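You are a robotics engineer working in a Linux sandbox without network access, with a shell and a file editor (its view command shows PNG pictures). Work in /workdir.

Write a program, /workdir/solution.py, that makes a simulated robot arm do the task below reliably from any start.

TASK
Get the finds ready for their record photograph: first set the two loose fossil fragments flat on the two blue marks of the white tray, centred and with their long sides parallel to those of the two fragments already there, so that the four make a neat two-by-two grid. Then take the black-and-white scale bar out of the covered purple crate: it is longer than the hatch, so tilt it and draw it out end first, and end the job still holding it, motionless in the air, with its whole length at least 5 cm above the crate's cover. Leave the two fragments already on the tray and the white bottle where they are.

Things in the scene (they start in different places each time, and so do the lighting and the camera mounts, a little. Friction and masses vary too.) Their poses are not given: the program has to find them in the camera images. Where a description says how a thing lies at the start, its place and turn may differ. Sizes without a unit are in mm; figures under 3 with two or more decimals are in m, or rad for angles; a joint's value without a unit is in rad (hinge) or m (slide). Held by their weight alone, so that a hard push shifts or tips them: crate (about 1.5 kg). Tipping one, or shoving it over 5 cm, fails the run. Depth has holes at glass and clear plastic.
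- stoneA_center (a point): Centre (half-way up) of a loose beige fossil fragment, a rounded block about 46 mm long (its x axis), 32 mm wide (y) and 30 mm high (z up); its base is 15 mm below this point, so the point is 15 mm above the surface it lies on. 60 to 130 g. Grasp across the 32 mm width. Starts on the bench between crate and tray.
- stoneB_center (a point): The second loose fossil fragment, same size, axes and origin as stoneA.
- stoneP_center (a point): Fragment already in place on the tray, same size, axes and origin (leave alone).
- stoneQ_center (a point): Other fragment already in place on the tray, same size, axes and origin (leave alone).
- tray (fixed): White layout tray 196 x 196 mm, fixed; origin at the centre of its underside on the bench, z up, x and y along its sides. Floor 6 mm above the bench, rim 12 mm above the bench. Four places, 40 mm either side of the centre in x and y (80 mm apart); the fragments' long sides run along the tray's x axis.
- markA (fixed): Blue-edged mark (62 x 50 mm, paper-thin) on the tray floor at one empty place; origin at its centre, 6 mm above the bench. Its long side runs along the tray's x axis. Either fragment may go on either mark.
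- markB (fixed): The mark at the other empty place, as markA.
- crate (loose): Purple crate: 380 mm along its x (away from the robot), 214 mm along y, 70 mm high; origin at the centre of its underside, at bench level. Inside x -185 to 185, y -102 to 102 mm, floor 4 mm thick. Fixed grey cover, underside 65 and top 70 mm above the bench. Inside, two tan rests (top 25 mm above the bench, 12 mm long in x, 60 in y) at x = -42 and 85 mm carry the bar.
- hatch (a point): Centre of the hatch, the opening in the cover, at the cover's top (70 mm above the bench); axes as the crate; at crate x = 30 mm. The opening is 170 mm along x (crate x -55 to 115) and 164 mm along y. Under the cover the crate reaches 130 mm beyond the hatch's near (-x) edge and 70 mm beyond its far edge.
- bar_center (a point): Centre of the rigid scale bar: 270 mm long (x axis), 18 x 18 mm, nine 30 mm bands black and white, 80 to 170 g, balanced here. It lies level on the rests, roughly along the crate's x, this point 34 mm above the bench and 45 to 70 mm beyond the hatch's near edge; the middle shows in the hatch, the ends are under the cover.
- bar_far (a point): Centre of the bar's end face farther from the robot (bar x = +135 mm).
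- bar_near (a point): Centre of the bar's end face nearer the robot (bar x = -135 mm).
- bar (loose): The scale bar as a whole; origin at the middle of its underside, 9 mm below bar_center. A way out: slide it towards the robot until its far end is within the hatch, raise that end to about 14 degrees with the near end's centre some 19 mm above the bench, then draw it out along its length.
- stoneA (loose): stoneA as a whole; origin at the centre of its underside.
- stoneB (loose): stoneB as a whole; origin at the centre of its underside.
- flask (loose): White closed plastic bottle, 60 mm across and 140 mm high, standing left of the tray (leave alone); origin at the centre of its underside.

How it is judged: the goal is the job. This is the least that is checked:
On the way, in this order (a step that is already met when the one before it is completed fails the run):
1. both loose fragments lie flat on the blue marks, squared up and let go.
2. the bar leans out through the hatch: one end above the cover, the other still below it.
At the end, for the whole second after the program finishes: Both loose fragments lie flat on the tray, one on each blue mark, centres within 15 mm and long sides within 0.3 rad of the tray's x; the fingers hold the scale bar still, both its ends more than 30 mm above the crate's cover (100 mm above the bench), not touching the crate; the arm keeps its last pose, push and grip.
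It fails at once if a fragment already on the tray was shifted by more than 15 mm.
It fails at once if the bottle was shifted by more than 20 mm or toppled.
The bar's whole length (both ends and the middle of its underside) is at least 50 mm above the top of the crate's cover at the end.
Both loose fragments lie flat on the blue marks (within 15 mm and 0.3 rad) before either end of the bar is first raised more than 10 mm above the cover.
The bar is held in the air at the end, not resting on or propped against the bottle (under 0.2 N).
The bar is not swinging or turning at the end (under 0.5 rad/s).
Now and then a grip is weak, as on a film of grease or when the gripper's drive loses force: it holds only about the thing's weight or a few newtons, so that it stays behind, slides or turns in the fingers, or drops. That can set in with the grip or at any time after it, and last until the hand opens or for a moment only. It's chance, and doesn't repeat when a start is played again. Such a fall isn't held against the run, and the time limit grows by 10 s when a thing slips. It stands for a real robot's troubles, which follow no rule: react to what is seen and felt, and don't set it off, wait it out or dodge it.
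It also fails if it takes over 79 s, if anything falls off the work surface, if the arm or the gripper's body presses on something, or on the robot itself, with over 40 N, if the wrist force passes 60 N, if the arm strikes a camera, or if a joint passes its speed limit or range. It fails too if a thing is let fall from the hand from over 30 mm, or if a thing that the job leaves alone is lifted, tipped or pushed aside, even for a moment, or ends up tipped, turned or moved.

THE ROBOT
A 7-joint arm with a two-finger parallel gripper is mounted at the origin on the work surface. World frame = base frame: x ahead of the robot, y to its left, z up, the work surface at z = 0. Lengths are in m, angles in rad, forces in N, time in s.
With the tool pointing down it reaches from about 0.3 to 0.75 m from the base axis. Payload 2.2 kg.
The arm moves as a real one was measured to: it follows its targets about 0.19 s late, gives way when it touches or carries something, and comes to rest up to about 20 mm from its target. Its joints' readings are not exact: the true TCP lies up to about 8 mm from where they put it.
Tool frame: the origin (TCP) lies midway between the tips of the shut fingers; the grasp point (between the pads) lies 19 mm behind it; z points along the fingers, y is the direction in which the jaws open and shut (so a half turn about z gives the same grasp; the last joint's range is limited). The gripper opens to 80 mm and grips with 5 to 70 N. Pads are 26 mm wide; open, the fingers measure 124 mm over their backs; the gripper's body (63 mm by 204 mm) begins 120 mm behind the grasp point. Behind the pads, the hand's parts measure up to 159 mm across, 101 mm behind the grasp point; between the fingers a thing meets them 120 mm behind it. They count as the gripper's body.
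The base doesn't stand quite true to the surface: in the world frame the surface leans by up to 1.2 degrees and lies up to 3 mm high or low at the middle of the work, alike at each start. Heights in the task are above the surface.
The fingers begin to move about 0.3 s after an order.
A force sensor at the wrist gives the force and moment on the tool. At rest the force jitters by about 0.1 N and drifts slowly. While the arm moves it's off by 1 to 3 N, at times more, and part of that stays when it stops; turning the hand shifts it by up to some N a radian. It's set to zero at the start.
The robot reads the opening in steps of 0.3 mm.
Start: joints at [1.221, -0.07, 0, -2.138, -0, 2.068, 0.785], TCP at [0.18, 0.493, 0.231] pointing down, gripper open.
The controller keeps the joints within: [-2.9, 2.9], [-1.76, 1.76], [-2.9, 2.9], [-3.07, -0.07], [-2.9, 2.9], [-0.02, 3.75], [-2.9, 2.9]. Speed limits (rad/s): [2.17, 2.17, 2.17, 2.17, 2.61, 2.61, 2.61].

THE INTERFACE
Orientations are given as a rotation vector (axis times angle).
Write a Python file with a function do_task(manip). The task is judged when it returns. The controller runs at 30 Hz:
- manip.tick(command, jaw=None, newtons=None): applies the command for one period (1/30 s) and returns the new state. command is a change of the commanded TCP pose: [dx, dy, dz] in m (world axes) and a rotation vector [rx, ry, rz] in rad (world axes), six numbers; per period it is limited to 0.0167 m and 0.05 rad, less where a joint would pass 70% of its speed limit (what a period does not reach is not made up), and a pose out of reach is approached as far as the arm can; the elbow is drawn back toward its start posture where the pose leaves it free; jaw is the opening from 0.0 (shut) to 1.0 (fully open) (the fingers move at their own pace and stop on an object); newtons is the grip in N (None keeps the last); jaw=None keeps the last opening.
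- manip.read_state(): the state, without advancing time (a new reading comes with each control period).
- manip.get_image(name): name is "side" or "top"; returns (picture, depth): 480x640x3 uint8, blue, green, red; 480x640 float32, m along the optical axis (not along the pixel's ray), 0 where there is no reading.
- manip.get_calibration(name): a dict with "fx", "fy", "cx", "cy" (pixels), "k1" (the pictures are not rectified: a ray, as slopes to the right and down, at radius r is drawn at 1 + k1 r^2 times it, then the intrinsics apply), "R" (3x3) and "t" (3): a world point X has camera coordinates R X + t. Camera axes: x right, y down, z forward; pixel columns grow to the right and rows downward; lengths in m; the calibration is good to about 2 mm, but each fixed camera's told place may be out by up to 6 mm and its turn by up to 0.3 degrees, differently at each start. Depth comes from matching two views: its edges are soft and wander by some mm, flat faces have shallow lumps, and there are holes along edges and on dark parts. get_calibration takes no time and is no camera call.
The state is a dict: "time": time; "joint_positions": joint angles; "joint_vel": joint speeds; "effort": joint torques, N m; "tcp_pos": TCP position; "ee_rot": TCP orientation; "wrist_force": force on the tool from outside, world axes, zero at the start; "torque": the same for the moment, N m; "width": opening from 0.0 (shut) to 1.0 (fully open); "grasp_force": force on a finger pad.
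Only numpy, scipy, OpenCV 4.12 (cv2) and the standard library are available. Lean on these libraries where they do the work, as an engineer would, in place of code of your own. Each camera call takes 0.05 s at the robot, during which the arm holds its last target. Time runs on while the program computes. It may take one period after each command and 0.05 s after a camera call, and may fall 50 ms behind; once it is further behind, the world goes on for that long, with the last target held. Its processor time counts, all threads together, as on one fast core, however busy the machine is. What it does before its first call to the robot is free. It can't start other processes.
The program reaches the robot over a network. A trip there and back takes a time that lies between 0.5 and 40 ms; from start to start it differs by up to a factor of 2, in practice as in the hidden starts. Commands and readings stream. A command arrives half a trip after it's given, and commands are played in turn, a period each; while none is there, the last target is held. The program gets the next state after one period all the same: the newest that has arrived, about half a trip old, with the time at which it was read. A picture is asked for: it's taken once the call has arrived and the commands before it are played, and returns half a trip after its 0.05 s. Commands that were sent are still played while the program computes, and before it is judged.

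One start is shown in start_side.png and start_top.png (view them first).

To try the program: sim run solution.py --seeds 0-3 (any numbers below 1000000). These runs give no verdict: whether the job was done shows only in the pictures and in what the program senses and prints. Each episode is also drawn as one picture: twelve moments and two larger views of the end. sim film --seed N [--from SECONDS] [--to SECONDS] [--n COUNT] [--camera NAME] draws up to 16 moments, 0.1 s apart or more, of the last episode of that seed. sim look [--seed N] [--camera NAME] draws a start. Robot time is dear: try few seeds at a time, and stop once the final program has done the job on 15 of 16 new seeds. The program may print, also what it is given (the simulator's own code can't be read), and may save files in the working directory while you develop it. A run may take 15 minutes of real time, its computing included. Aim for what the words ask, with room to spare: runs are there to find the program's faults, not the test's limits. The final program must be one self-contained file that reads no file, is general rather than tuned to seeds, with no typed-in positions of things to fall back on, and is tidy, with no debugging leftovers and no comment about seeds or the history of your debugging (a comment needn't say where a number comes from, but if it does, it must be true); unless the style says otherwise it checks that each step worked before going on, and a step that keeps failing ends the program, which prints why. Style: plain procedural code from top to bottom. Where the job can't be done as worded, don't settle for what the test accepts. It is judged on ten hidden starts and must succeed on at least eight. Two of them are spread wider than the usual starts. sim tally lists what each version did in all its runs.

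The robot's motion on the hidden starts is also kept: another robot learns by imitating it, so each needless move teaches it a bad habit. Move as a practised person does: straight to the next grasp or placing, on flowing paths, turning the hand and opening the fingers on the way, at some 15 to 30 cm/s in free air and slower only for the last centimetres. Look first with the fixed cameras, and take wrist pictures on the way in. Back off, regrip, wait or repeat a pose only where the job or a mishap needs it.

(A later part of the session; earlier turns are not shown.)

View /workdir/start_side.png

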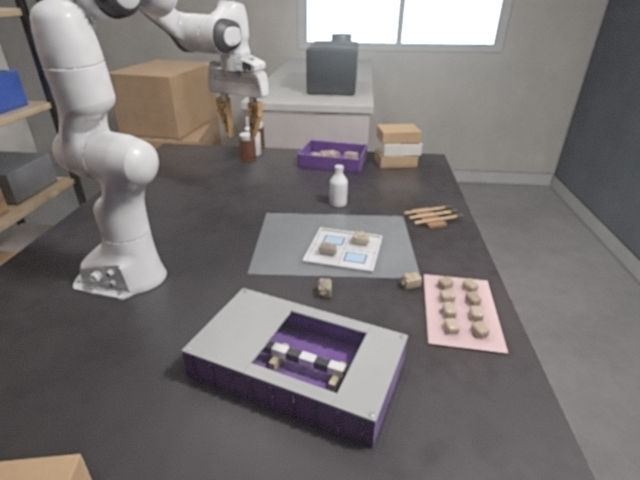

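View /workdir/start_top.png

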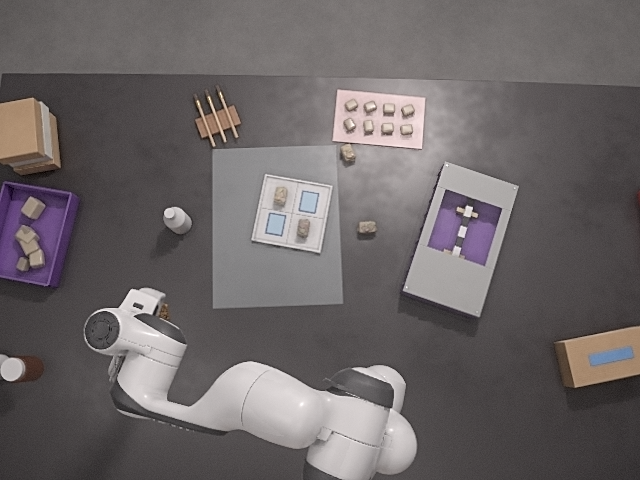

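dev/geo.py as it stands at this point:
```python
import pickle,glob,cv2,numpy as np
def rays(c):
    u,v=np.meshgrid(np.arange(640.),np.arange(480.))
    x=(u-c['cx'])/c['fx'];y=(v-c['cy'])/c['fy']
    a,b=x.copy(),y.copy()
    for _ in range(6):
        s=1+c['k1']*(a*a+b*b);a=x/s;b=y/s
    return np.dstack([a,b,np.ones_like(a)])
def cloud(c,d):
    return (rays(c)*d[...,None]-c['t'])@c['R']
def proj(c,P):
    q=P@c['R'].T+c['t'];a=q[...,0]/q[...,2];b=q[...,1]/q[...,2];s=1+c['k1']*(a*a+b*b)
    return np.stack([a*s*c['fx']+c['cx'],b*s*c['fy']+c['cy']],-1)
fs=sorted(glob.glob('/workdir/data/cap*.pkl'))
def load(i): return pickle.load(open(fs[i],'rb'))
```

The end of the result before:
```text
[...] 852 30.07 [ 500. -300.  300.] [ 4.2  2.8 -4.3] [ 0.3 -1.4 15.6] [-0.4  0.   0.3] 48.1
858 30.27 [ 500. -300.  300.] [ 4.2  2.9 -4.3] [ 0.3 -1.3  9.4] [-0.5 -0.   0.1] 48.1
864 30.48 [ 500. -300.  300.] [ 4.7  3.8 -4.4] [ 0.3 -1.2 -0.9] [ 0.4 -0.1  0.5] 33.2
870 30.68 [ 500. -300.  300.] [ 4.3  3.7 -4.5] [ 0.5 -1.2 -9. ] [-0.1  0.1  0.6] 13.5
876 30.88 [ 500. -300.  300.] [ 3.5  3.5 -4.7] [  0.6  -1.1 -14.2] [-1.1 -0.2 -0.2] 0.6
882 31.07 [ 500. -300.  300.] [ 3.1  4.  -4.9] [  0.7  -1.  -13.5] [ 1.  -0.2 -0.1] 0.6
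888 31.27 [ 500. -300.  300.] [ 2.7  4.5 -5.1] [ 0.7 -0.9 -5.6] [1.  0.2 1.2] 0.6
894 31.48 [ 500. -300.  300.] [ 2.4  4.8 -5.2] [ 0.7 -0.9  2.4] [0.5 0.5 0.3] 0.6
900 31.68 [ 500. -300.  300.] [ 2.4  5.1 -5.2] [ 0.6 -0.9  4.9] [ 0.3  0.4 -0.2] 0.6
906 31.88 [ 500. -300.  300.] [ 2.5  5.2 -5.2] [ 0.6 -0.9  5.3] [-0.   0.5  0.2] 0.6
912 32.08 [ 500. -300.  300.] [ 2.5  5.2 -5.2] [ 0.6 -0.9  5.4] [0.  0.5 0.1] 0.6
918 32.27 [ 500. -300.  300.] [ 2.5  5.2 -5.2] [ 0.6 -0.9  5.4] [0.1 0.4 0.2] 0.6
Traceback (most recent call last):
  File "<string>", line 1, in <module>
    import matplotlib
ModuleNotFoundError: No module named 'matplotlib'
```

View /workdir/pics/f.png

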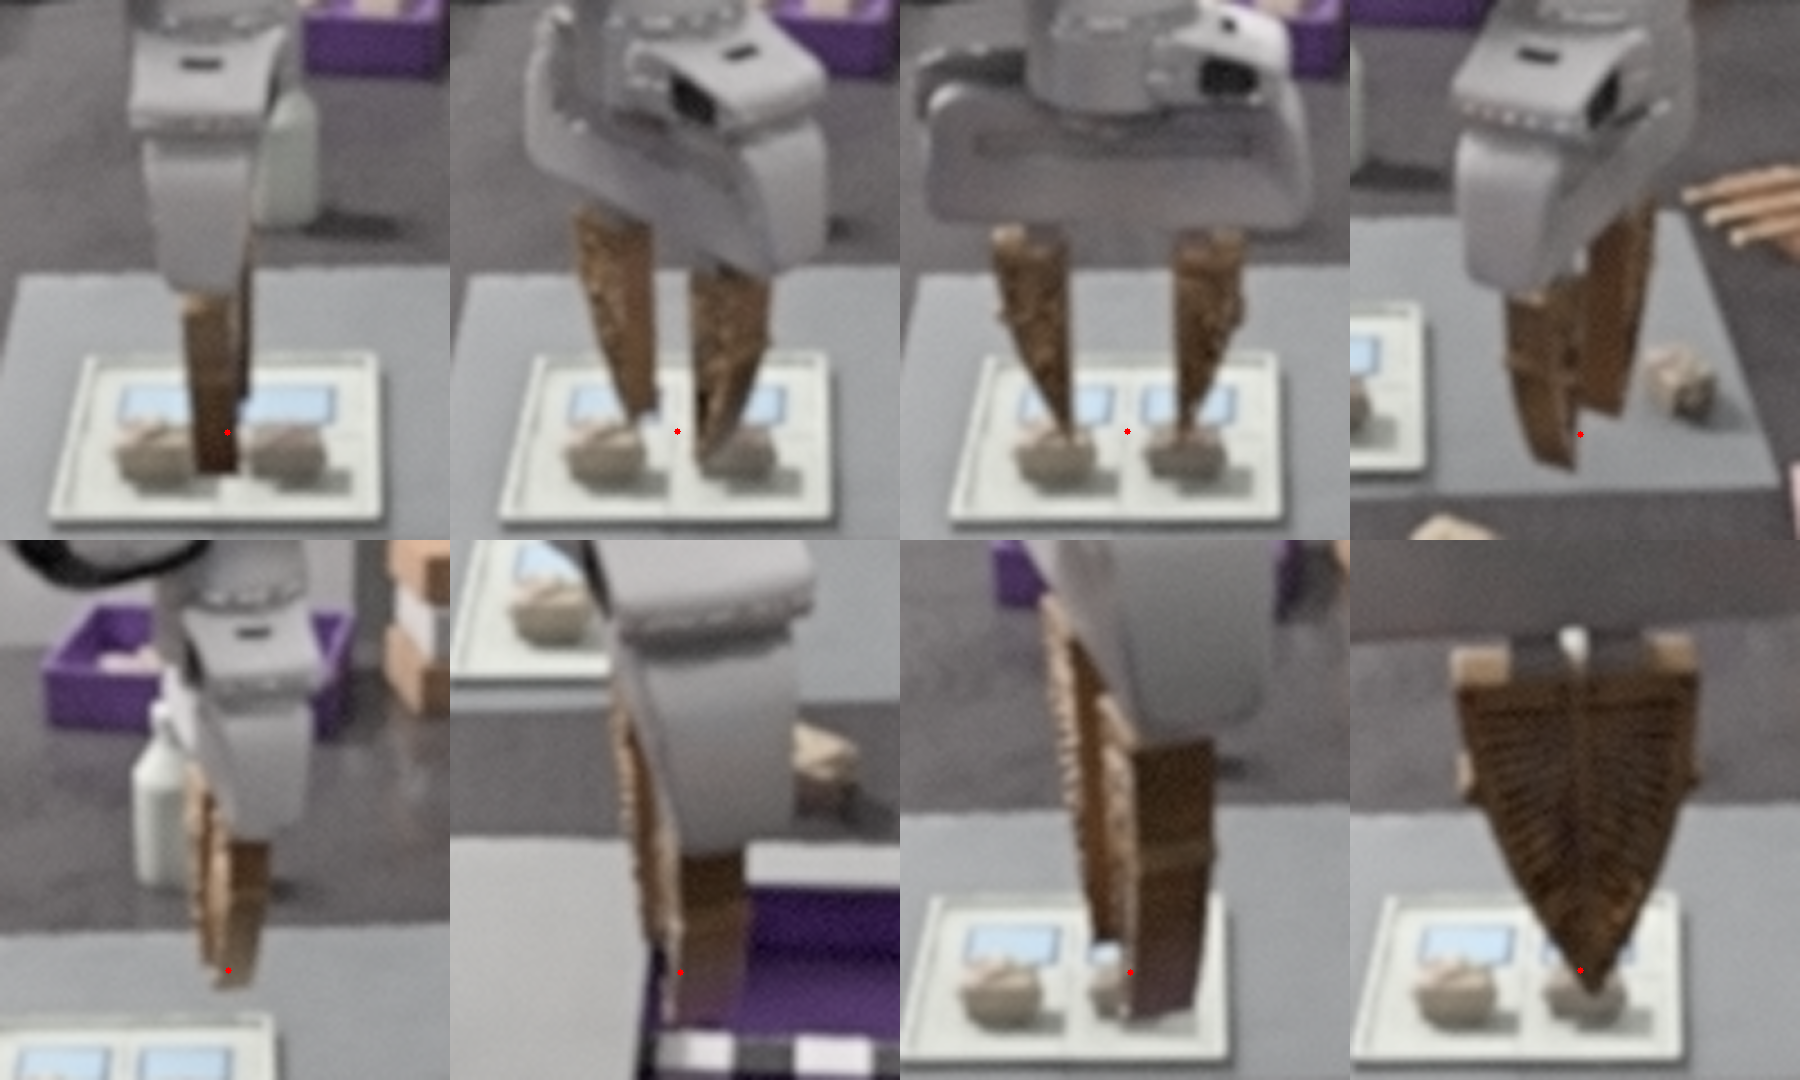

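```bash
cd /workdir/dev; cat > v4.py <<'E'
from geo import *
from scipy.spatial.transform import Rotation as Rot
d=pickle.load(open('../data/probe.pkl','rb'))
c=d['cal']['side'];T=[];D=[]
for p in d['pics'][2:]:
    s=p['state'];im,dp=p['side'];P=cloud(c,dp);R=Rot.from_rotvec(s['ee_rot']).as_matrix()
    L=(P-s['tcp_pos'])@R*1e3;m=(dp>0)&(abs(L[...,0])<55)&(abs(L[...,1])<120)&(L[...,2]<15)&(L[...,2]>-220)
    l=L[m];col=im[m];k=2
    a=np.full((480,240+130*k*2-40,3),255,np.uint8)
    for g in range(-220,21,20): cv2.line(a,(0,(g+220)*k),(a.shape[1],(g+220)*k),(225,225,225))
    for g in (-13,0,13): cv2.line(a,((g+55)*k,0),((g+55)*k,480),(255,200,200))
    for g in (-102,-s['width']*40,0,s['width']*40,102): cv2.line(a,(int((g+235)*k),0),(int((g+235)*k),480),(255,200,200))
    for q,cc in zip(l,col):
        cc=(0,0,200) if int(cc[2])-int(cc[0])>15 else (60,60,60)
        cv2.circle(a,(int((q[0]+55)*k),int((q[2]+220)*k)),1,cc,-1);cv2.circle(a,(int((q[1]+235)*k),int((q[2]+220)*k)),1,cc,-1)
    T.append(a)
    uv=proj(c,s['tcp_pos']);u,v=uv.astype(int)+100;z0=(c['R']@s['tcp_pos']+c['t'])[2]
    vv=cv2.applyColorMap(np.clip((dp-z0+.15)/.3*255,0,255).astype(np.uint8),cv2.COLORMAP_TURBO);vv[dp==0]=0
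    vv=cv2.copyMakeBorder(vv,100,100,100,100,0);D.append(cv2.resize(vv[v-95:v+25,u-50:u+50],None,fx=4.5,fy=4.5,interpolation=cv2.INTER_NEAREST))
T.append(T[0]*0)
cv2.imwrite('../pics/f2.png',np.vstack([np.hstack(T[i:i+3]) for i in(0,3,6)]))
cv2.imwrite('../pics/f3.png',np.vstack([np.hstack(D[0:4]),np.hstack(D[4:8])]))
E
python3 v4.py
```

View /workdir/pics/f2.png

View /workdir/pics/f3.png

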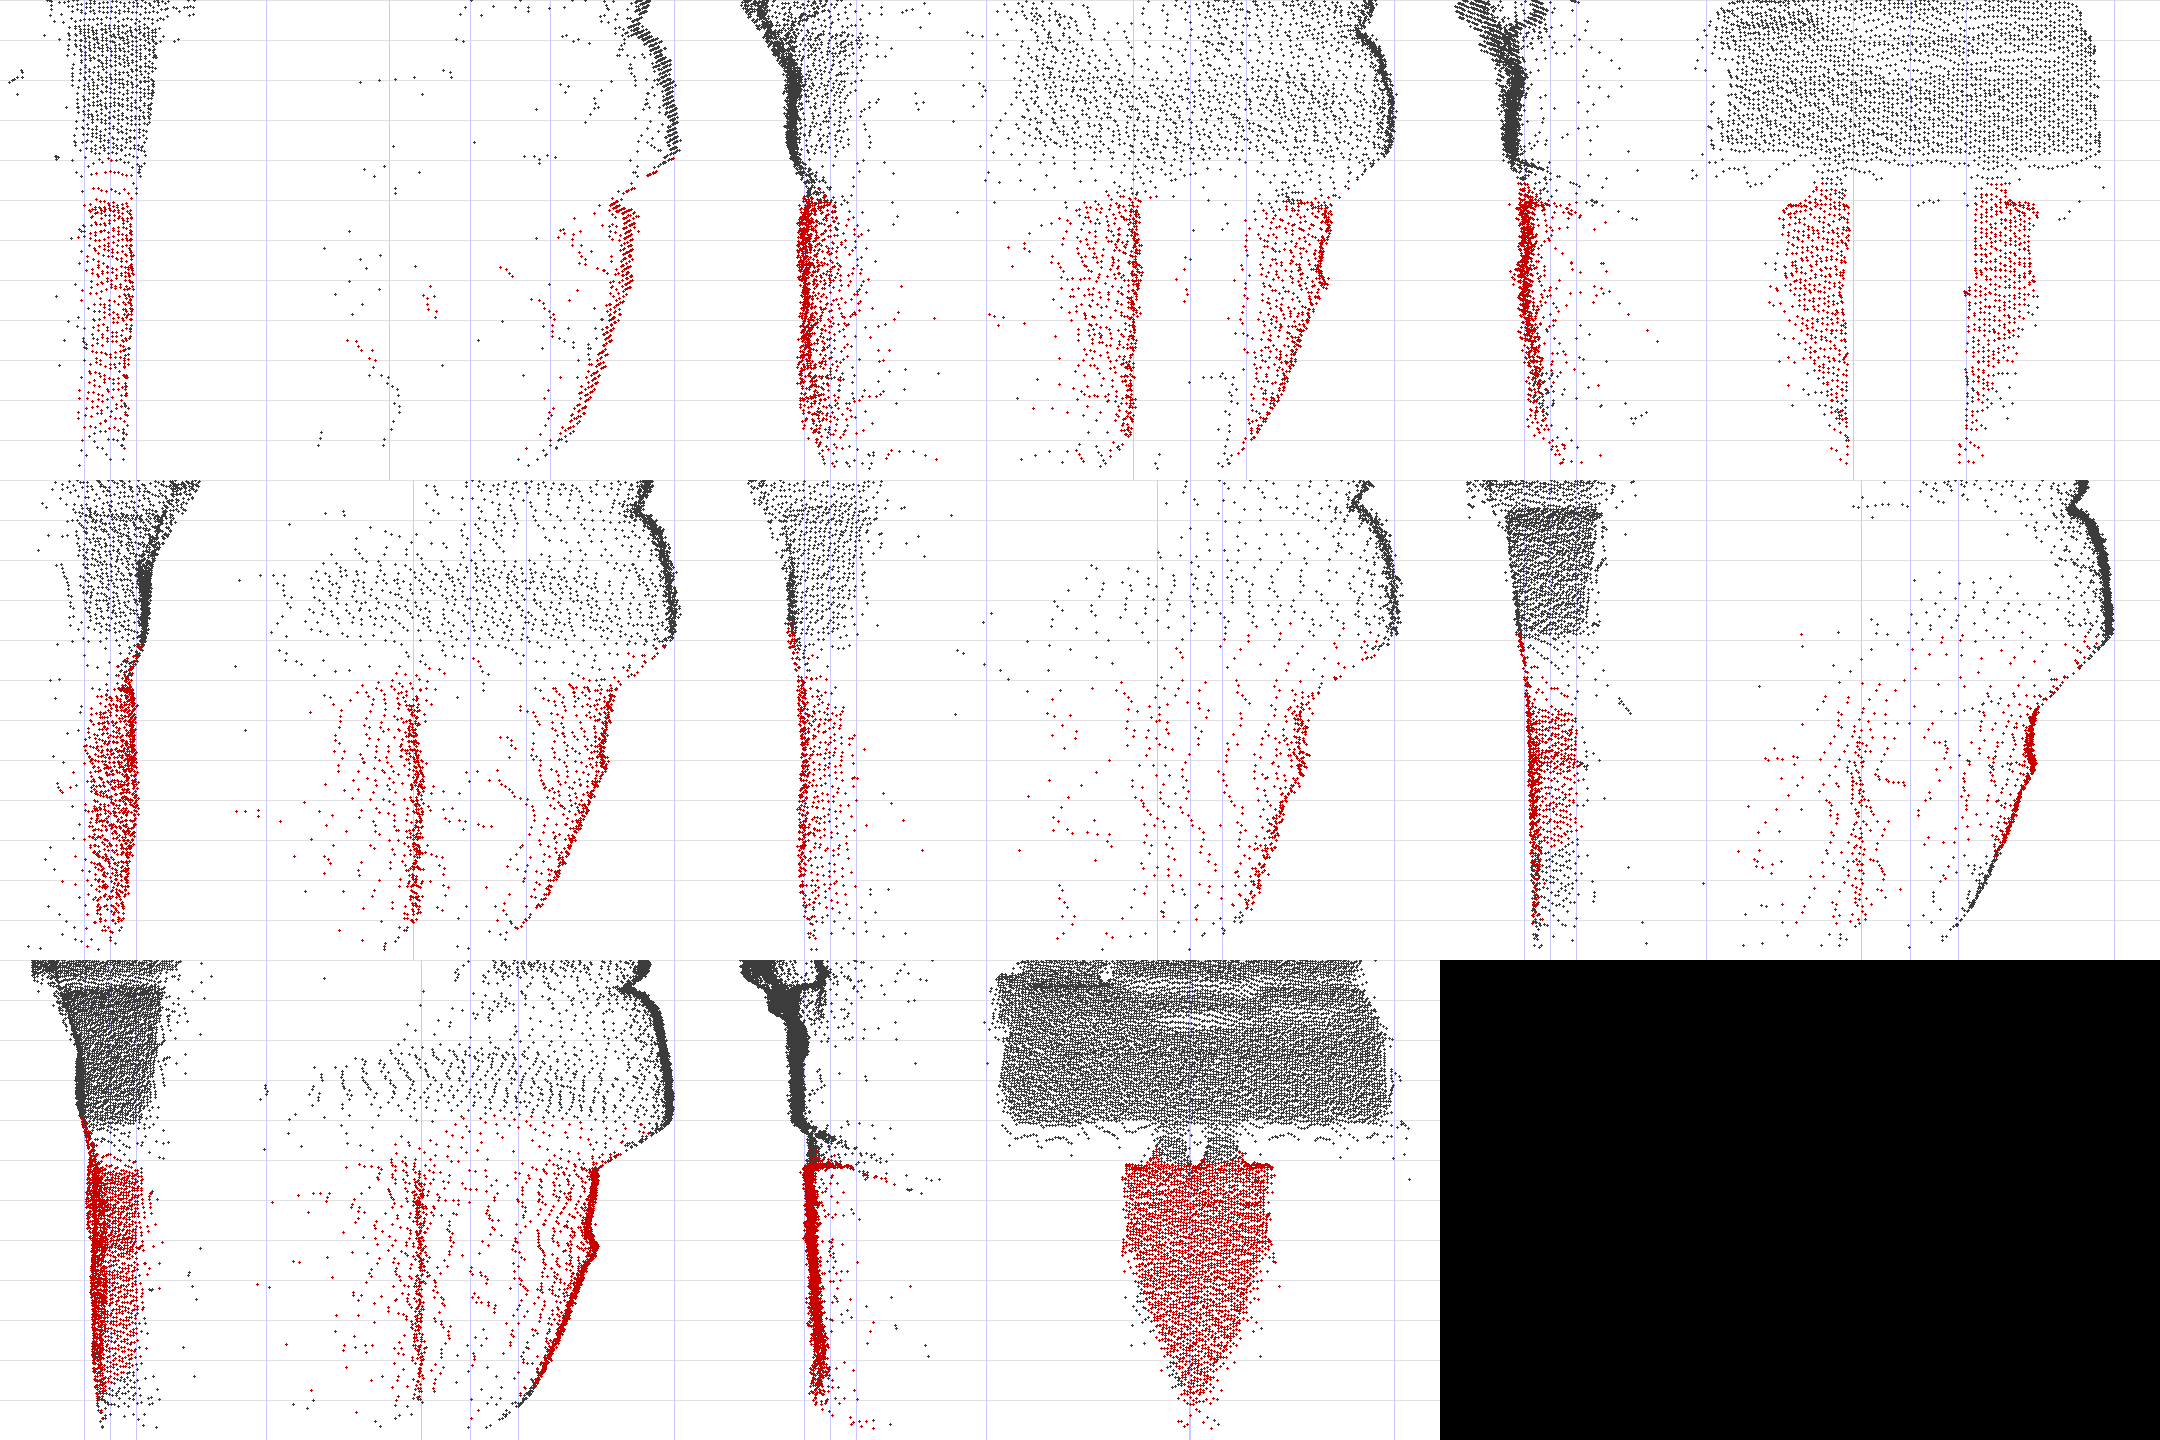

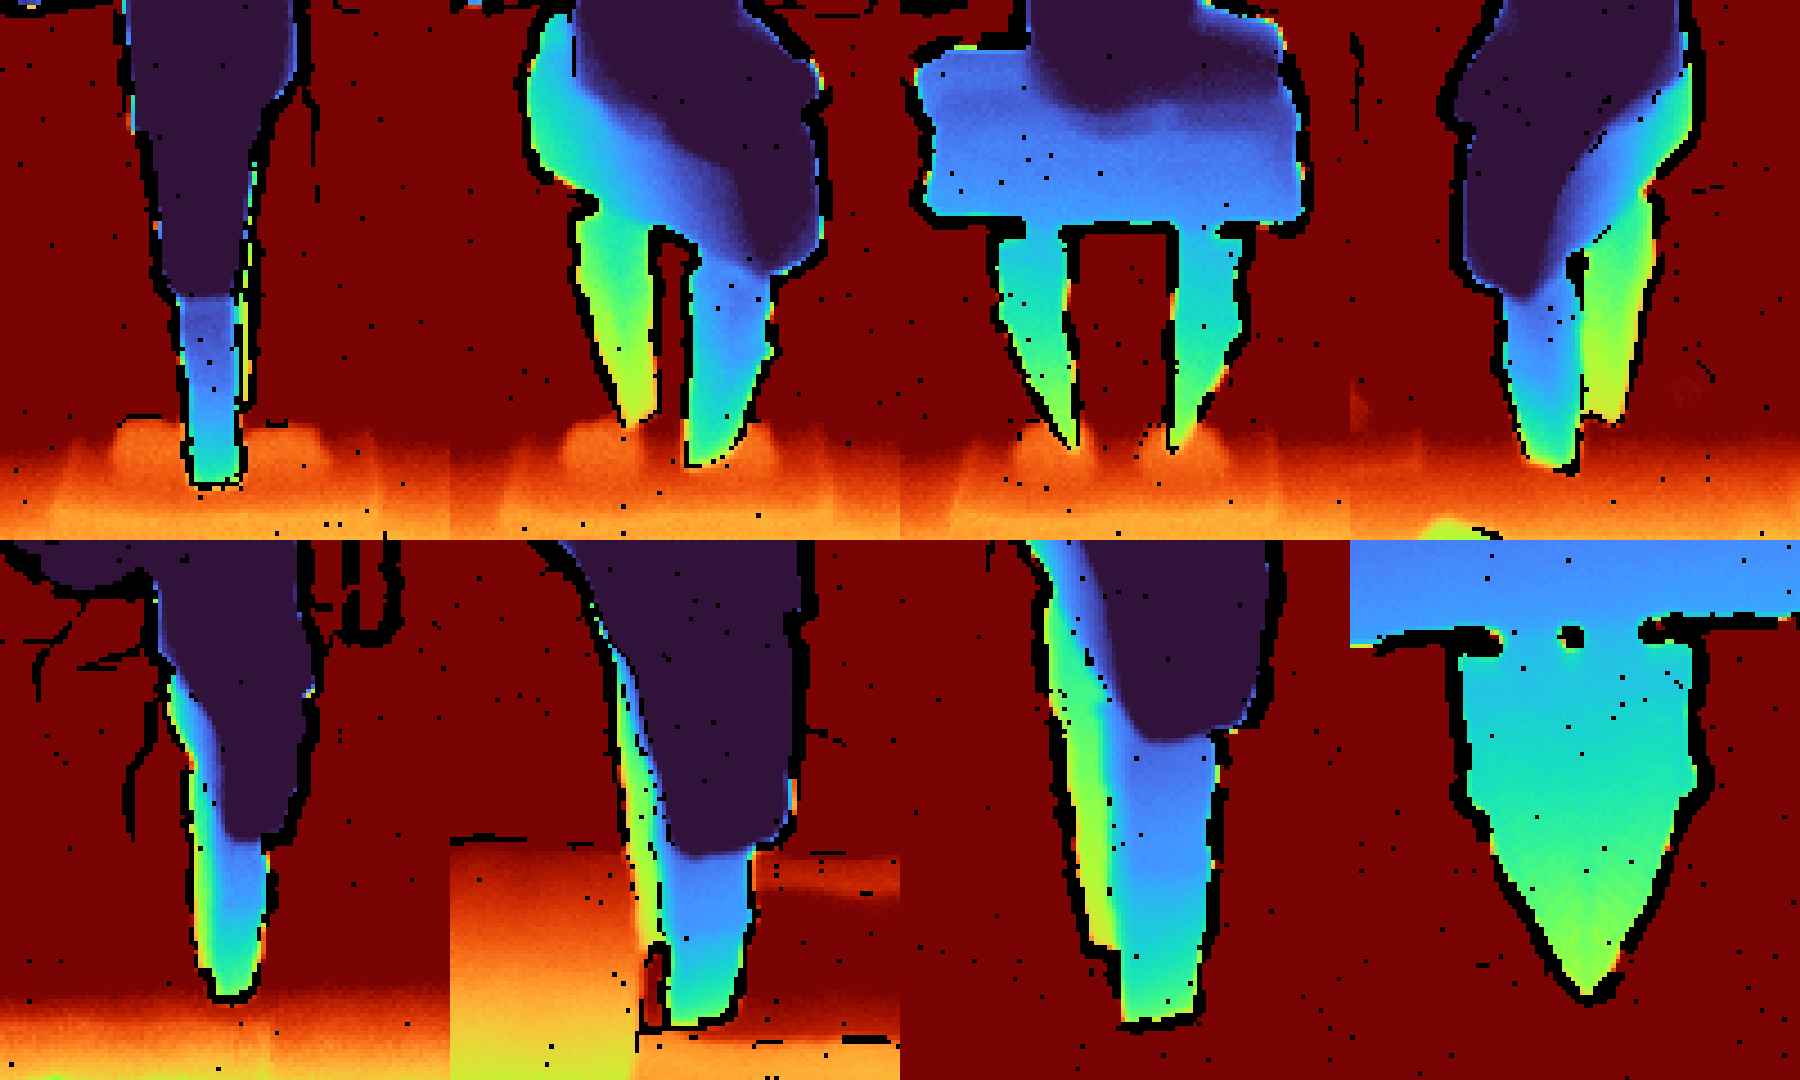

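```bash
cd /workdir/dev; cat > per.py <<'E'
from types import SimpleNamespace

import cv2
import numpy as np
from scipy import ndimage
from scipy.optimize import least_squares
from scipy.spatial.transform import Rotation

# Sizes from the task, in m.
STONE = np.array([0.046, 0.032, 0.030])
MARK = np.array([0.062, 0.050])
TRAY_HALF, TRAY_FLOOR, PLACE_OFFSET = 0.098, 0.006, 0.040
CRATE_HALF = np.array([0.190, 0.107])
CRATE_INSIDE, CRATE_FLOOR = 0.185, 0.004
COVER_UNDER, COVER_TOP = 0.065, 0.070
HATCH_NEAR, HATCH_FAR, HATCH_HALF_Y = -0.055, 0.115, 0.082
RESTS_X, REST_TOP = np.array([-0.042, 0.085]), 0.025
BAR_HALF, BAR_RADIUS, BAND = 0.135, 0.009, 0.030
BOTTLE_RADIUS, BOTTLE_TOP = 0.030, 0.140
FULL_OPENING = 0.080

CELL = 0.002


class Failure(Exception):
    """A step that cannot be done; the message says why."""


def frame(position, yaw=0.0, pitch=0.0):
    """4x4 pose; a positive pitch raises the frame's +x end."""
    pose = np.eye(4)
    pose[:3, :3] = Rotation.from_euler("ZY", [yaw, -pitch]).as_matrix()
    pose[:3, 3] = position
    return pose


def apply(pose, points):
    return np.asarray(points) @ pose[:3, :3].T + pose[:3, 3]


def local(pose, points):
    return (np.asarray(points) - pose[:3, 3]) @ pose[:3, :3]


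def yaw_of(pose):
    return np.arctan2(pose[1, 0], pose[0, 0])


def pitch_of(pose):
    return np.arcsin(pose[2, 0])


def half_turn(angle):
    """The equivalent of an undirected angle in [-pi/2, pi/2)."""
    return (angle + np.pi / 2) % np.pi - np.pi / 2


def open_camera(manip, name):
    cal = manip.get_calibration(name)
    u, v = np.meshgrid(np.arange(640, dtype=np.float32), np.arange(480, dtype=np.float32))
    x, y = (u - float(cal["cx"])) / float(cal["fx"]), (v - float(cal["cy"])) / float(cal["fy"])
    drawn, scale = x * x + y * y, np.ones_like(x)
    for _ in range(4):
        scale = 1 + float(cal["k1"]) * drawn / scale ** 2
    pose = np.eye(4)
    pose[:3, :3], pose[:3, 3] = cal["R"].T, -cal["R"].T @ cal["t"]
    return SimpleNamespace(name=name, cal=cal, pose=pose, rays=np.dstack([x / scale, y / scale, np.ones_like(x)]))


def take_picture(manip, cam):
    cam.picture, cam.depth = manip.get_image(cam.name)


def project(cam, points):
    p = local(cam.pose, points)
    slope = p[..., :2] / p[..., 2:]
    slope *= 1 + cam.cal["k1"] * (slope ** 2).sum(-1, keepdims=True)
    return slope * [cam.cal["fx"], cam.cal["fy"]] + [cam.cal["cx"], cam.cal["cy"]]


def sample(cam, image, points):
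    """An image's values where a 2-D array of points is drawn."""
    return cv2.remap(image, project(cam, points).astype(np.float32), None, cv2.INTER_LINEAR)


def cloud(cam, window=np.s_[:, :]):
    """Points and colours of the pixels in a window that have a depth."""
    depth = cam.depth[window]
    seen = depth > 0
    return apply(cam.pose, cam.rays[window][seen] * depth[seen, None]), cam.picture[window][seen].astype(float)


def heights(cam):
    """Smoothed height of every pixel above the bench, small holes filled."""
    seen = (cam.depth > 0).astype(np.float32)
    height = cam.rays @ cam.pose[2, :3].astype(np.float32) * cam.depth + float(cam.pose[2, 3])
    return cv2.GaussianBlur(height * seen, (0, 0), 1.2) / (cv2.GaussianBlur(seen, (0, 0), 1.2) + 1e-3)


def level_camera(cam):
    """Fits the bench and re-poses the camera so that the bench is z = 0; returns that correction."""
    points, _ = cloud(cam, np.s_[::4, ::4])
    points = points[(abs(points[:, 0] - 0.5) < 0.35) & (abs(points[:, 1]) < 0.6) & (abs(points[:, 2]) < 0.03)]
    rows, keep = np.c_[points[:, :2], np.ones(len(points))], np.ones(len(points), bool)
    for _ in range(8):
        plane = np.linalg.lstsq(rows[keep], points[keep, 2], rcond=None)[0]
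        rise = points[:, 2] - rows @ plane
        keep = abs(rise) < 3 * np.median(abs(rise))
    correction = np.eye(4)
    correction[:3, :3] = Rotation.from_rotvec([-plane[1], plane[0], 0]).as_matrix()
    correction[2, 3] = -plane[2]
    cam.pose = correction @ cam.pose
    return correction


def plan_grid(centre, half, height, cell=CELL):
    """Points of a horizontal grid, indexed [x, y]."""
    x, y = (np.arange(-h, h + cell / 2, cell) + c for c, h in zip(centre, half))
    return np.stack(np.broadcast_arrays(x[:, None], y[None, :], height), -1)


def blobs(mask, grid, least_area):
    """The grid points of each connected part of a mask that has at least the given area."""
    count, labels, stats, _ = cv2.connectedComponentsWithStats(mask.astype(np.uint8))
    cell = grid[1, 0, 0] - grid[0, 0, 0]
    return [grid[labels == i] for i in range(1, count) if stats[i, cv2.CC_STAT_AREA] * cell ** 2 >= least_area]


def enclosing_box(points):
    """Pose (x along the long side, away from the robot) and size of the least rectangle round points."""
    centre, size, angle = cv2.minAreaRect(points[:, :2].astype(np.float32))
    yaw = half_turn(np.radians(angle) + (size[0] < size[1]) * np.pi / 2)
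    return frame([*centre, 0], yaw), np.sort(size)[::-1]


def outline(low, high, height, count):
    """Points along a horizontal rectangle's sides and their outward normals."""
    (x0, y0), (x1, y1) = low, high
    corners = np.array([[x0, y0, height], [x1, y0, height], [x1, y1, height], [x0, y1, height], [x0, y0, height]])
    share = np.linspace(0.12, 0.88, count)[:, None]
    points = [a + share * (b - a) for a, b in zip(corners, corners[1:])]
    return np.vstack(points), np.repeat([[0, -1, 0], [1, 0, 0], [0, 1, 0], [-1, 0, 0]], count, axis=0)


def fit_edges(cam, image, pose, points, normals, searches):
    """Moves a pose in the plane until its outline lies where the image gets darker along the normals."""
    for search in searches:
        steps = np.arange(-search, search, 0.0005)
        profiles = sample(cam, image, apply(pose, points[:, None] + steps[:, None] * normals[:, None]))
        found = steps[ndimage.gaussian_filter1d(profiles, 3, order=1, mode="nearest").argmin(1)]
        rows = np.c_[normals[:, :2], np.cross(points, normals)[:, 2], np.ones(len(points))]
        step = least_squares(lambda p: rows @ p - found, np.zeros(4), lambda p: rows.copy(), loss="soft_l1", f_scale=0.0007, ftol=1e-4, gtol=1e-12).x
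        pose = pose @ frame([step[0], step[1], 0], step[2])
    return pose


def fit_cover(cam, guess):
    outer, hatch = outline(-CRATE_HALF, CRATE_HALF, COVER_TOP, 14), outline((HATCH_NEAR, -HATCH_HALF_Y), (HATCH_FAR, HATCH_HALF_Y), COVER_TOP, 14)
    green = cam.picture[..., 1].astype(np.float32)
    return fit_edges(cam, green, guess, np.vstack([outer[0], hatch[0]]), np.vstack([outer[1], -hatch[1]]), (0.020, 0.007))


def find_crate(top):
    grid = plan_grid((0.55, -0.2), (0.45, 0.55), COVER_TOP, 0.004)
    at_cover = abs(sample(top, heights(top), grid) - COVER_TOP) < 0.018
    at_cover = cv2.morphologyEx(at_cover.astype(np.uint8), cv2.MORPH_OPEN, np.ones((2, 2), np.uint8))
    boxes = [enclosing_box(points) for points in blobs(at_cover, grid, 0.025)]
    boxes = [pose for pose, size in boxes if (abs(size - 2 * CRATE_HALF) < 0.04).all()]
    if not boxes:
        raise Failure("the crate is not in view")
    return fit_cover(top, boxes[0])


def find_tray(top):
    """The tray's pose, its two marks and the two places already taken."""
    grid = plan_grid((0.52, 0.1), (0.33, 0.45), TRAY_FLOOR)
    picture = top.picture.astype(np.float32)
    blueness = (picture[..., 0] - picture[..., 2]) / (picture[..., 0] + picture[..., 2] + 20)
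    blue = (sample(top, blueness, grid) > 0.05) & (sample(top, picture[..., 1] - picture[..., 2], grid) > 4)
    found = [(enclosing_box(points), points.mean(0)) for points in blobs(blue, grid, 0.002)]
    found = [(yaw_of(pose), centre) for (pose, size), centre in found if (abs(size - MARK) < 0.012).all()]
    if len(found) != 2:
        raise Failure(f"{len(found)} blue marks are in view, not two")
    marks = np.array([centre for _, centre in found])
    rough, between = np.mean([yaw for yaw, _ in found]), np.arctan2(*(marks[1] - marks[0])[1::-1])
    yaw = between + np.round((rough - between) / (np.pi / 4)) * np.pi / 4
    corners = PLACE_OFFSET * np.array([[1, 1, 0], [1, -1, 0], [-1, 1, 0], [-1, -1, 0]])
    height, options = heights(top), []
    for corner in corners:
        tray = frame(apply(frame(marks[0], yaw), -corner), yaw)
        places = apply(tray, corners)
        taken = places[np.linalg.norm(places[:, None] - marks, axis=2).min(1) > 0.02]
        if len(taken) == 2:
            options.append((sample(top, height, taken[None] + [0, 0, STONE[2]]).min(), tray, taken))
    if not options:
        raise Failure("the blue marks do not fit the tray's grid")
    _, tray, taken = max(options, key=lambda option: option[0])
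    return tray, marks, taken


def find_stones(top, crate, centre=(0.52, 0.0), half=(0.32, 0.5)):
    """Poses (of the undersides' centres) of the fragments lying on the bench or the tray."""
    height = heights(top)
    grid = plan_grid(centre, half, 0.024)
    raised = (sample(top, height, grid) > 0.019).astype(np.uint8)
    stones = []
    for points in blobs(cv2.morphologyEx(raised, cv2.MORPH_OPEN, np.ones((5, 5), np.uint8)), grid, 0.0005):
        if len(points) * CELL ** 2 > 0.003: continue
        c = points.mean(0)
        stones.append((c, len(points) * 4, np.percentile(sample(top, height, points[None]), [50, 90])))
    return stones
E
cat > t1.py <<'E'
from per import *
import geo,time
np.set_printoptions(precision=1,suppress=True,linewidth=200)
class M:
    def __init__(s,d,k=0): s.d=d;s.k=k
    def get_calibration(s,n): return s.d[n+'_cal']
    def get_image(s,n): return s.d[n][s.k]
def setup(i,k=0):
    m=M(geo.load(i),k);top,side=open_camera(m,'top'),open_camera(m,'side')
    take_picture(m,top);take_picture(m,side);level_camera(top);L=level_camera(side)
    return top,side,L
if __name__=='__main__':
  tiles=[]
  for i in range(12):
    t=time.time();top,side,L=setup(i);t1=time.time()
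    c=find_crate(top);c2=fit_cover(side,c);t2=time.time()
    tray,marks,taken=find_tray(top);t3=time.time()
    print(i,'crate',c[:2,3]*1e3,round(np.degrees(yaw_of(c)),1),'d',(c2-c)[:2,3]*1e3,round(np.degrees(yaw_of(c2)-yaw_of(c)),2),'tray',tray[:2,3]*1e3,round(np.degrees(yaw_of(tray)),1),round(np.linalg.norm(marks[0]-marks[1])*1e3,1),'t',np.array([t1-t,t2-t1,t3-t2])*1e3, L[2]*1e3)
    row=[]
    for s in find_stones(top,c):
        print('    ',s[0][:2]*1e3,s[1],s[2]*1e3)
        row.append(sample(top,top.picture,plan_grid(s[0][:2],(.04,.04),.02,.0007)))
    row=(row+[row[0]*0]*14)[:14];tiles.append(np.hstack(row))
  cv2.imwrite('../pics/st.png',np.vstack(tiles))
E
python3 t1.py
```

View /workdir/pics/st.png

```text
0 crate [ 526.3 -252.5] -0.7 d [  6.4 -15.5] -0.23 tray [425.3 183.2] 0.9 78.9 t [31.5 20.  33.3] [  3.3  13.1 999.9   3.2]
     [387.7 144.1] 1704 [32.3 39.2]
     [464.5 145.7] 1316 [30.2 36.6]
     [543.6 -11.5] 1468 [29.5 35.1]
     [682.6 179.8] 1144 [25.  27.7]
     [ 777.8 -116.1] 616 [24.3 27.3]
     [784.2 -59.7] 1024 [26.  31.6]
     [782.7  -2.2] 644 [23.8 26.2]
     [791.4  54.7] 828 [25.6 28.6]
     [ 831.4 -118.8] 616 [24.8 27.6]
1 crate [ 494.  -290.1] 3.9 d [0.5 3. ] 0.09 tray [430.8 393.3] -5.8 113.6 t [42.2 13.3 18.7] [   3.4    9.1 1000.    -4.9]
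     [209.6 489.5] 540 [498.6 563.3]
     [387.9 354.4] 1552 [32.2 40.2]
     [423.1  89.4] 1352 [29.  33.3]
     [471.7 427. ] 1760 [31.4 37.9]
     [690.3 137.5] 1328 [27.5 33. ]
     [ 783.4 -125.9] 824 [24.9 29.5]
     [787.9 -19.7] 752 [23.7 27.3]
     [795.1  36.1] 512 [22.8 24.8]
2 crate [ 512.7 -219.3] 8.8 d [ 8.9 -1. ] -0.11 tray [573.8 200.1] 0.7 113.1 t [25.7 12.6 18.2] [  1.   10.9 999.9  -2.4]
     [207.8 487. ] 548 [392.3 560.7]
     [384.7 178.5] 1388 [30.7 37.5]
     [475.6 480.8] 2752 [ 74.  110.6]
     [531.3 241.2] 1772 [30.6 37.2]
     [570.9 -48.2] 1116 [28.8 34.6]
     [615.3 163.5] 1756 [32.2 39.6]
     [ 778.5 -128.1] 576 [22.7 24.9]
     [779.9 -72. ] 808 [24.5 28.4]
     [782.3 -18.1] 788 [25.6 29.8]
     [786.9  36.7] 780 [24.7 28.1]
3 crate [ 454.3 -313.1] -22.2 d [-3.  -2.8] 0.18 tray [446.2 417.2] -17.3 79.7 t [21.4 13.  19.9] [  6.3   9.7 999.9   0.3]
     [211.9 484.6] 936 [497.3 568.4]
     [397.7 392.8] 1704 [33.6 40.6]
     [473.1 368.8] 1960 [30.5 37.2]
     [534.  144.6] 1076 [26.2 29.4]
     [570.6   1.6] 1228 [26.  30.3]
     [ 786.2 -121.5] 756 [24.2 27.4]
     [792.2 -19.1] 740 [24.  25.5]
4 crate [ 480.  -263.7] 5.4 d [1.4 6.3] -0.26 tray [580.7 287. ] 0.7 80.0 t [23.2 13.  18.1] [  0.6  17.3 999.8   6.9]
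     [213.3 484.6] 1048 [542.7 569.7]
     [465.9 -39.4] 1136 [28.2 32.6]
     [540.6  -9.3] 1056 [26.1 29.5]
     [620.5 250.8] 1704 [32.1 40.5]
     [621.4 326.2] 1520 [31.  37.6]
     [ 786.6 -133. ] 712 [24.  27.3]
     [789.4 -28.6] 600 [23.6 26.9]
     [790.1 -79.5] 512 [22.6 24.7]
5 crate [ 459.1 -301.5] -31.5 d [-2.9  0.5] 0.03 tray [414.  335.5] -12.3 79.7 t [21.6 13.2 20.2] [ -3.6  10.7 999.9   3.8]
     [218.9 482.5] 1640 [558.3 580.4]
     [364.2 303.5] 1420 [30.7 37.7]
     [378.8 379.7] 1608 [31.2 38.7]
     [558.1 167.6] 1236 [26.9 30.8]
     [635.   62.8] 1016 [27.2 31.4]
     [ 790.1 -124.9] 768 [23.2 26.1]
     [794.  -68.1] 604 [23.2 26.2]
     [805.1  37.5] 684 [24.2 28.5]
6 crate [ 500.1 -194.6] 13.3 d [3.7 0.4] 0.23 tray [489.7 414.7] -1.1 113.2 t [22.8 12.8 18.1] [   2.7    8.9 1000.     1.7]
     [212.7 488.6] 752 [530.2 565.4]
     [450.  455.4] 1848 [31.8 37.7]
     [458.4  42.4] 1096 [25.9 29.1]
     [532.3 372.8] 1812 [31.5 38.3]
     [540.9 164.9] 1036 [27.  30.5]
     [780.4 -76.9] 868 [26.2 31.1]
     [783.5 -19.6] 584 [23.2 25.9]
     [793.3  38.8] 540 [23.  25.7]
7 crate [ 529.5 -226.5] 7.6 d [ 1.2 -0.7] 0.19 tray [435.4 380.8] -9.5 79.9 t [23.2 13.4 18.8] [   0.6    9.4 1000.    -0.5]
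     [213.6 483.8] 1120 [541.4 574. ]
     [420.5  21.3] 1272 [27.6 32.3]
     [463.5 336. ] 1432 [30.2 36.1]
     [476.8 417.4] 1880 [33.3 40. ]
     [494.5 163.6] 1040 [26.8 30.3]
     [ 781.3 -124.8] 772 [24.6 29.1]
     [785.2 -71.9] 616 [22.9 25.2]
8 crate [ 567.9 -221. ] 16.5 d [-3.5  5.4] -0.12 tray [496.6 254.1] -7.4 112.7 t [21.4 12.5 18.3] [  0.7  12.  999.9   4. ]
     [212.  490.1] 632 [549.2 567.8]
     [445.6  78.6] 1200 [26.8 30.3]
     [464. 303.] 1616 [31.8 37.9]
     [530.5 211.9] 1644 [30.8 36.2]
     [570.1 494.3] 628 [40.5 64.8]
     [648.8  58.1] 1176 [27.7 32.1]
     [ 780.1 -127.1] 712 [24.2 28.2]
     [788.  -73.4] 1112 [26.2 30.3]
     [789.8 -17.1] 612 [22.6 24. ]
9 crate [ 472.7 -291.8] 5.6 d [ 0.1 -1.7] 0.01 tray [365.5 265.5] -8.7 113.4 t [24.3 13.8 19.1] [  3.4  14.8 999.9   4.4]
     [211.3 486.1] 816 [539.3 570.1]
     [317.3 233.1] 1680 [32.1 39.3]
     [409.8 298.7] 1252 [29.8 36.1]
     [471.3  99. ] 948 [27.2 32.5]
     [652.9 -35.7] 1008 [27.1 31.2]
     [ 779.6 -129.6] 1044 [25.3 28.4]
     [786.4 -78.5] 860 [24.8 27.1]
     [798.4  35.5] 532 [23.  25.7]
10 crate [ 502.3 -274.3] 7.2 d [3.9 4.8] -0.26 tray [519.6 361.6] 12.7 79.9 t [22.9 12.  18.8] [ -3.1  13.6 999.9   2.9]
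     [419.4 122.8] 1300 [27.6 31.9]
     [470.4 391.5] 1568 [31.9 38.9]
     [488.  318.6] 1388 [30.7 36.6]
     [509.2 111.5] 1224 [28.1 32.6]
     [ 778.8 -128.9] 712 [23.4 26.5]
     [785.7 -71.9] 812 [25.9 30.6]
     [788.7 -19.2] 532 [22.5 25.3]
     [793.7  36.9] 760 [23.5 26. ]
11 crate [ 519.8 -201.6] 13.0 d [-10.6   1.4] 0.14 tray [535.5 339. ] -15.4 80.3 t [23.5 14.1 17.9] [   3.5    7.6 1000.     1.9]
     [217.2 486.1] 1212 [538.8 572.8]
     [409.8 127.7] 1228 [28.1 33.3]
     [561.6 294.6] 1280 [29.4 35.9]
     [583.2 366.9] 1684 [31.5 38. ]
     [644.7  -3.2] 1320 [29.2 34.3]
     [796.  -69.7] 600 [23.6 26.1]
     [798.5 -13.3] 572 [23.1 25. ]
```

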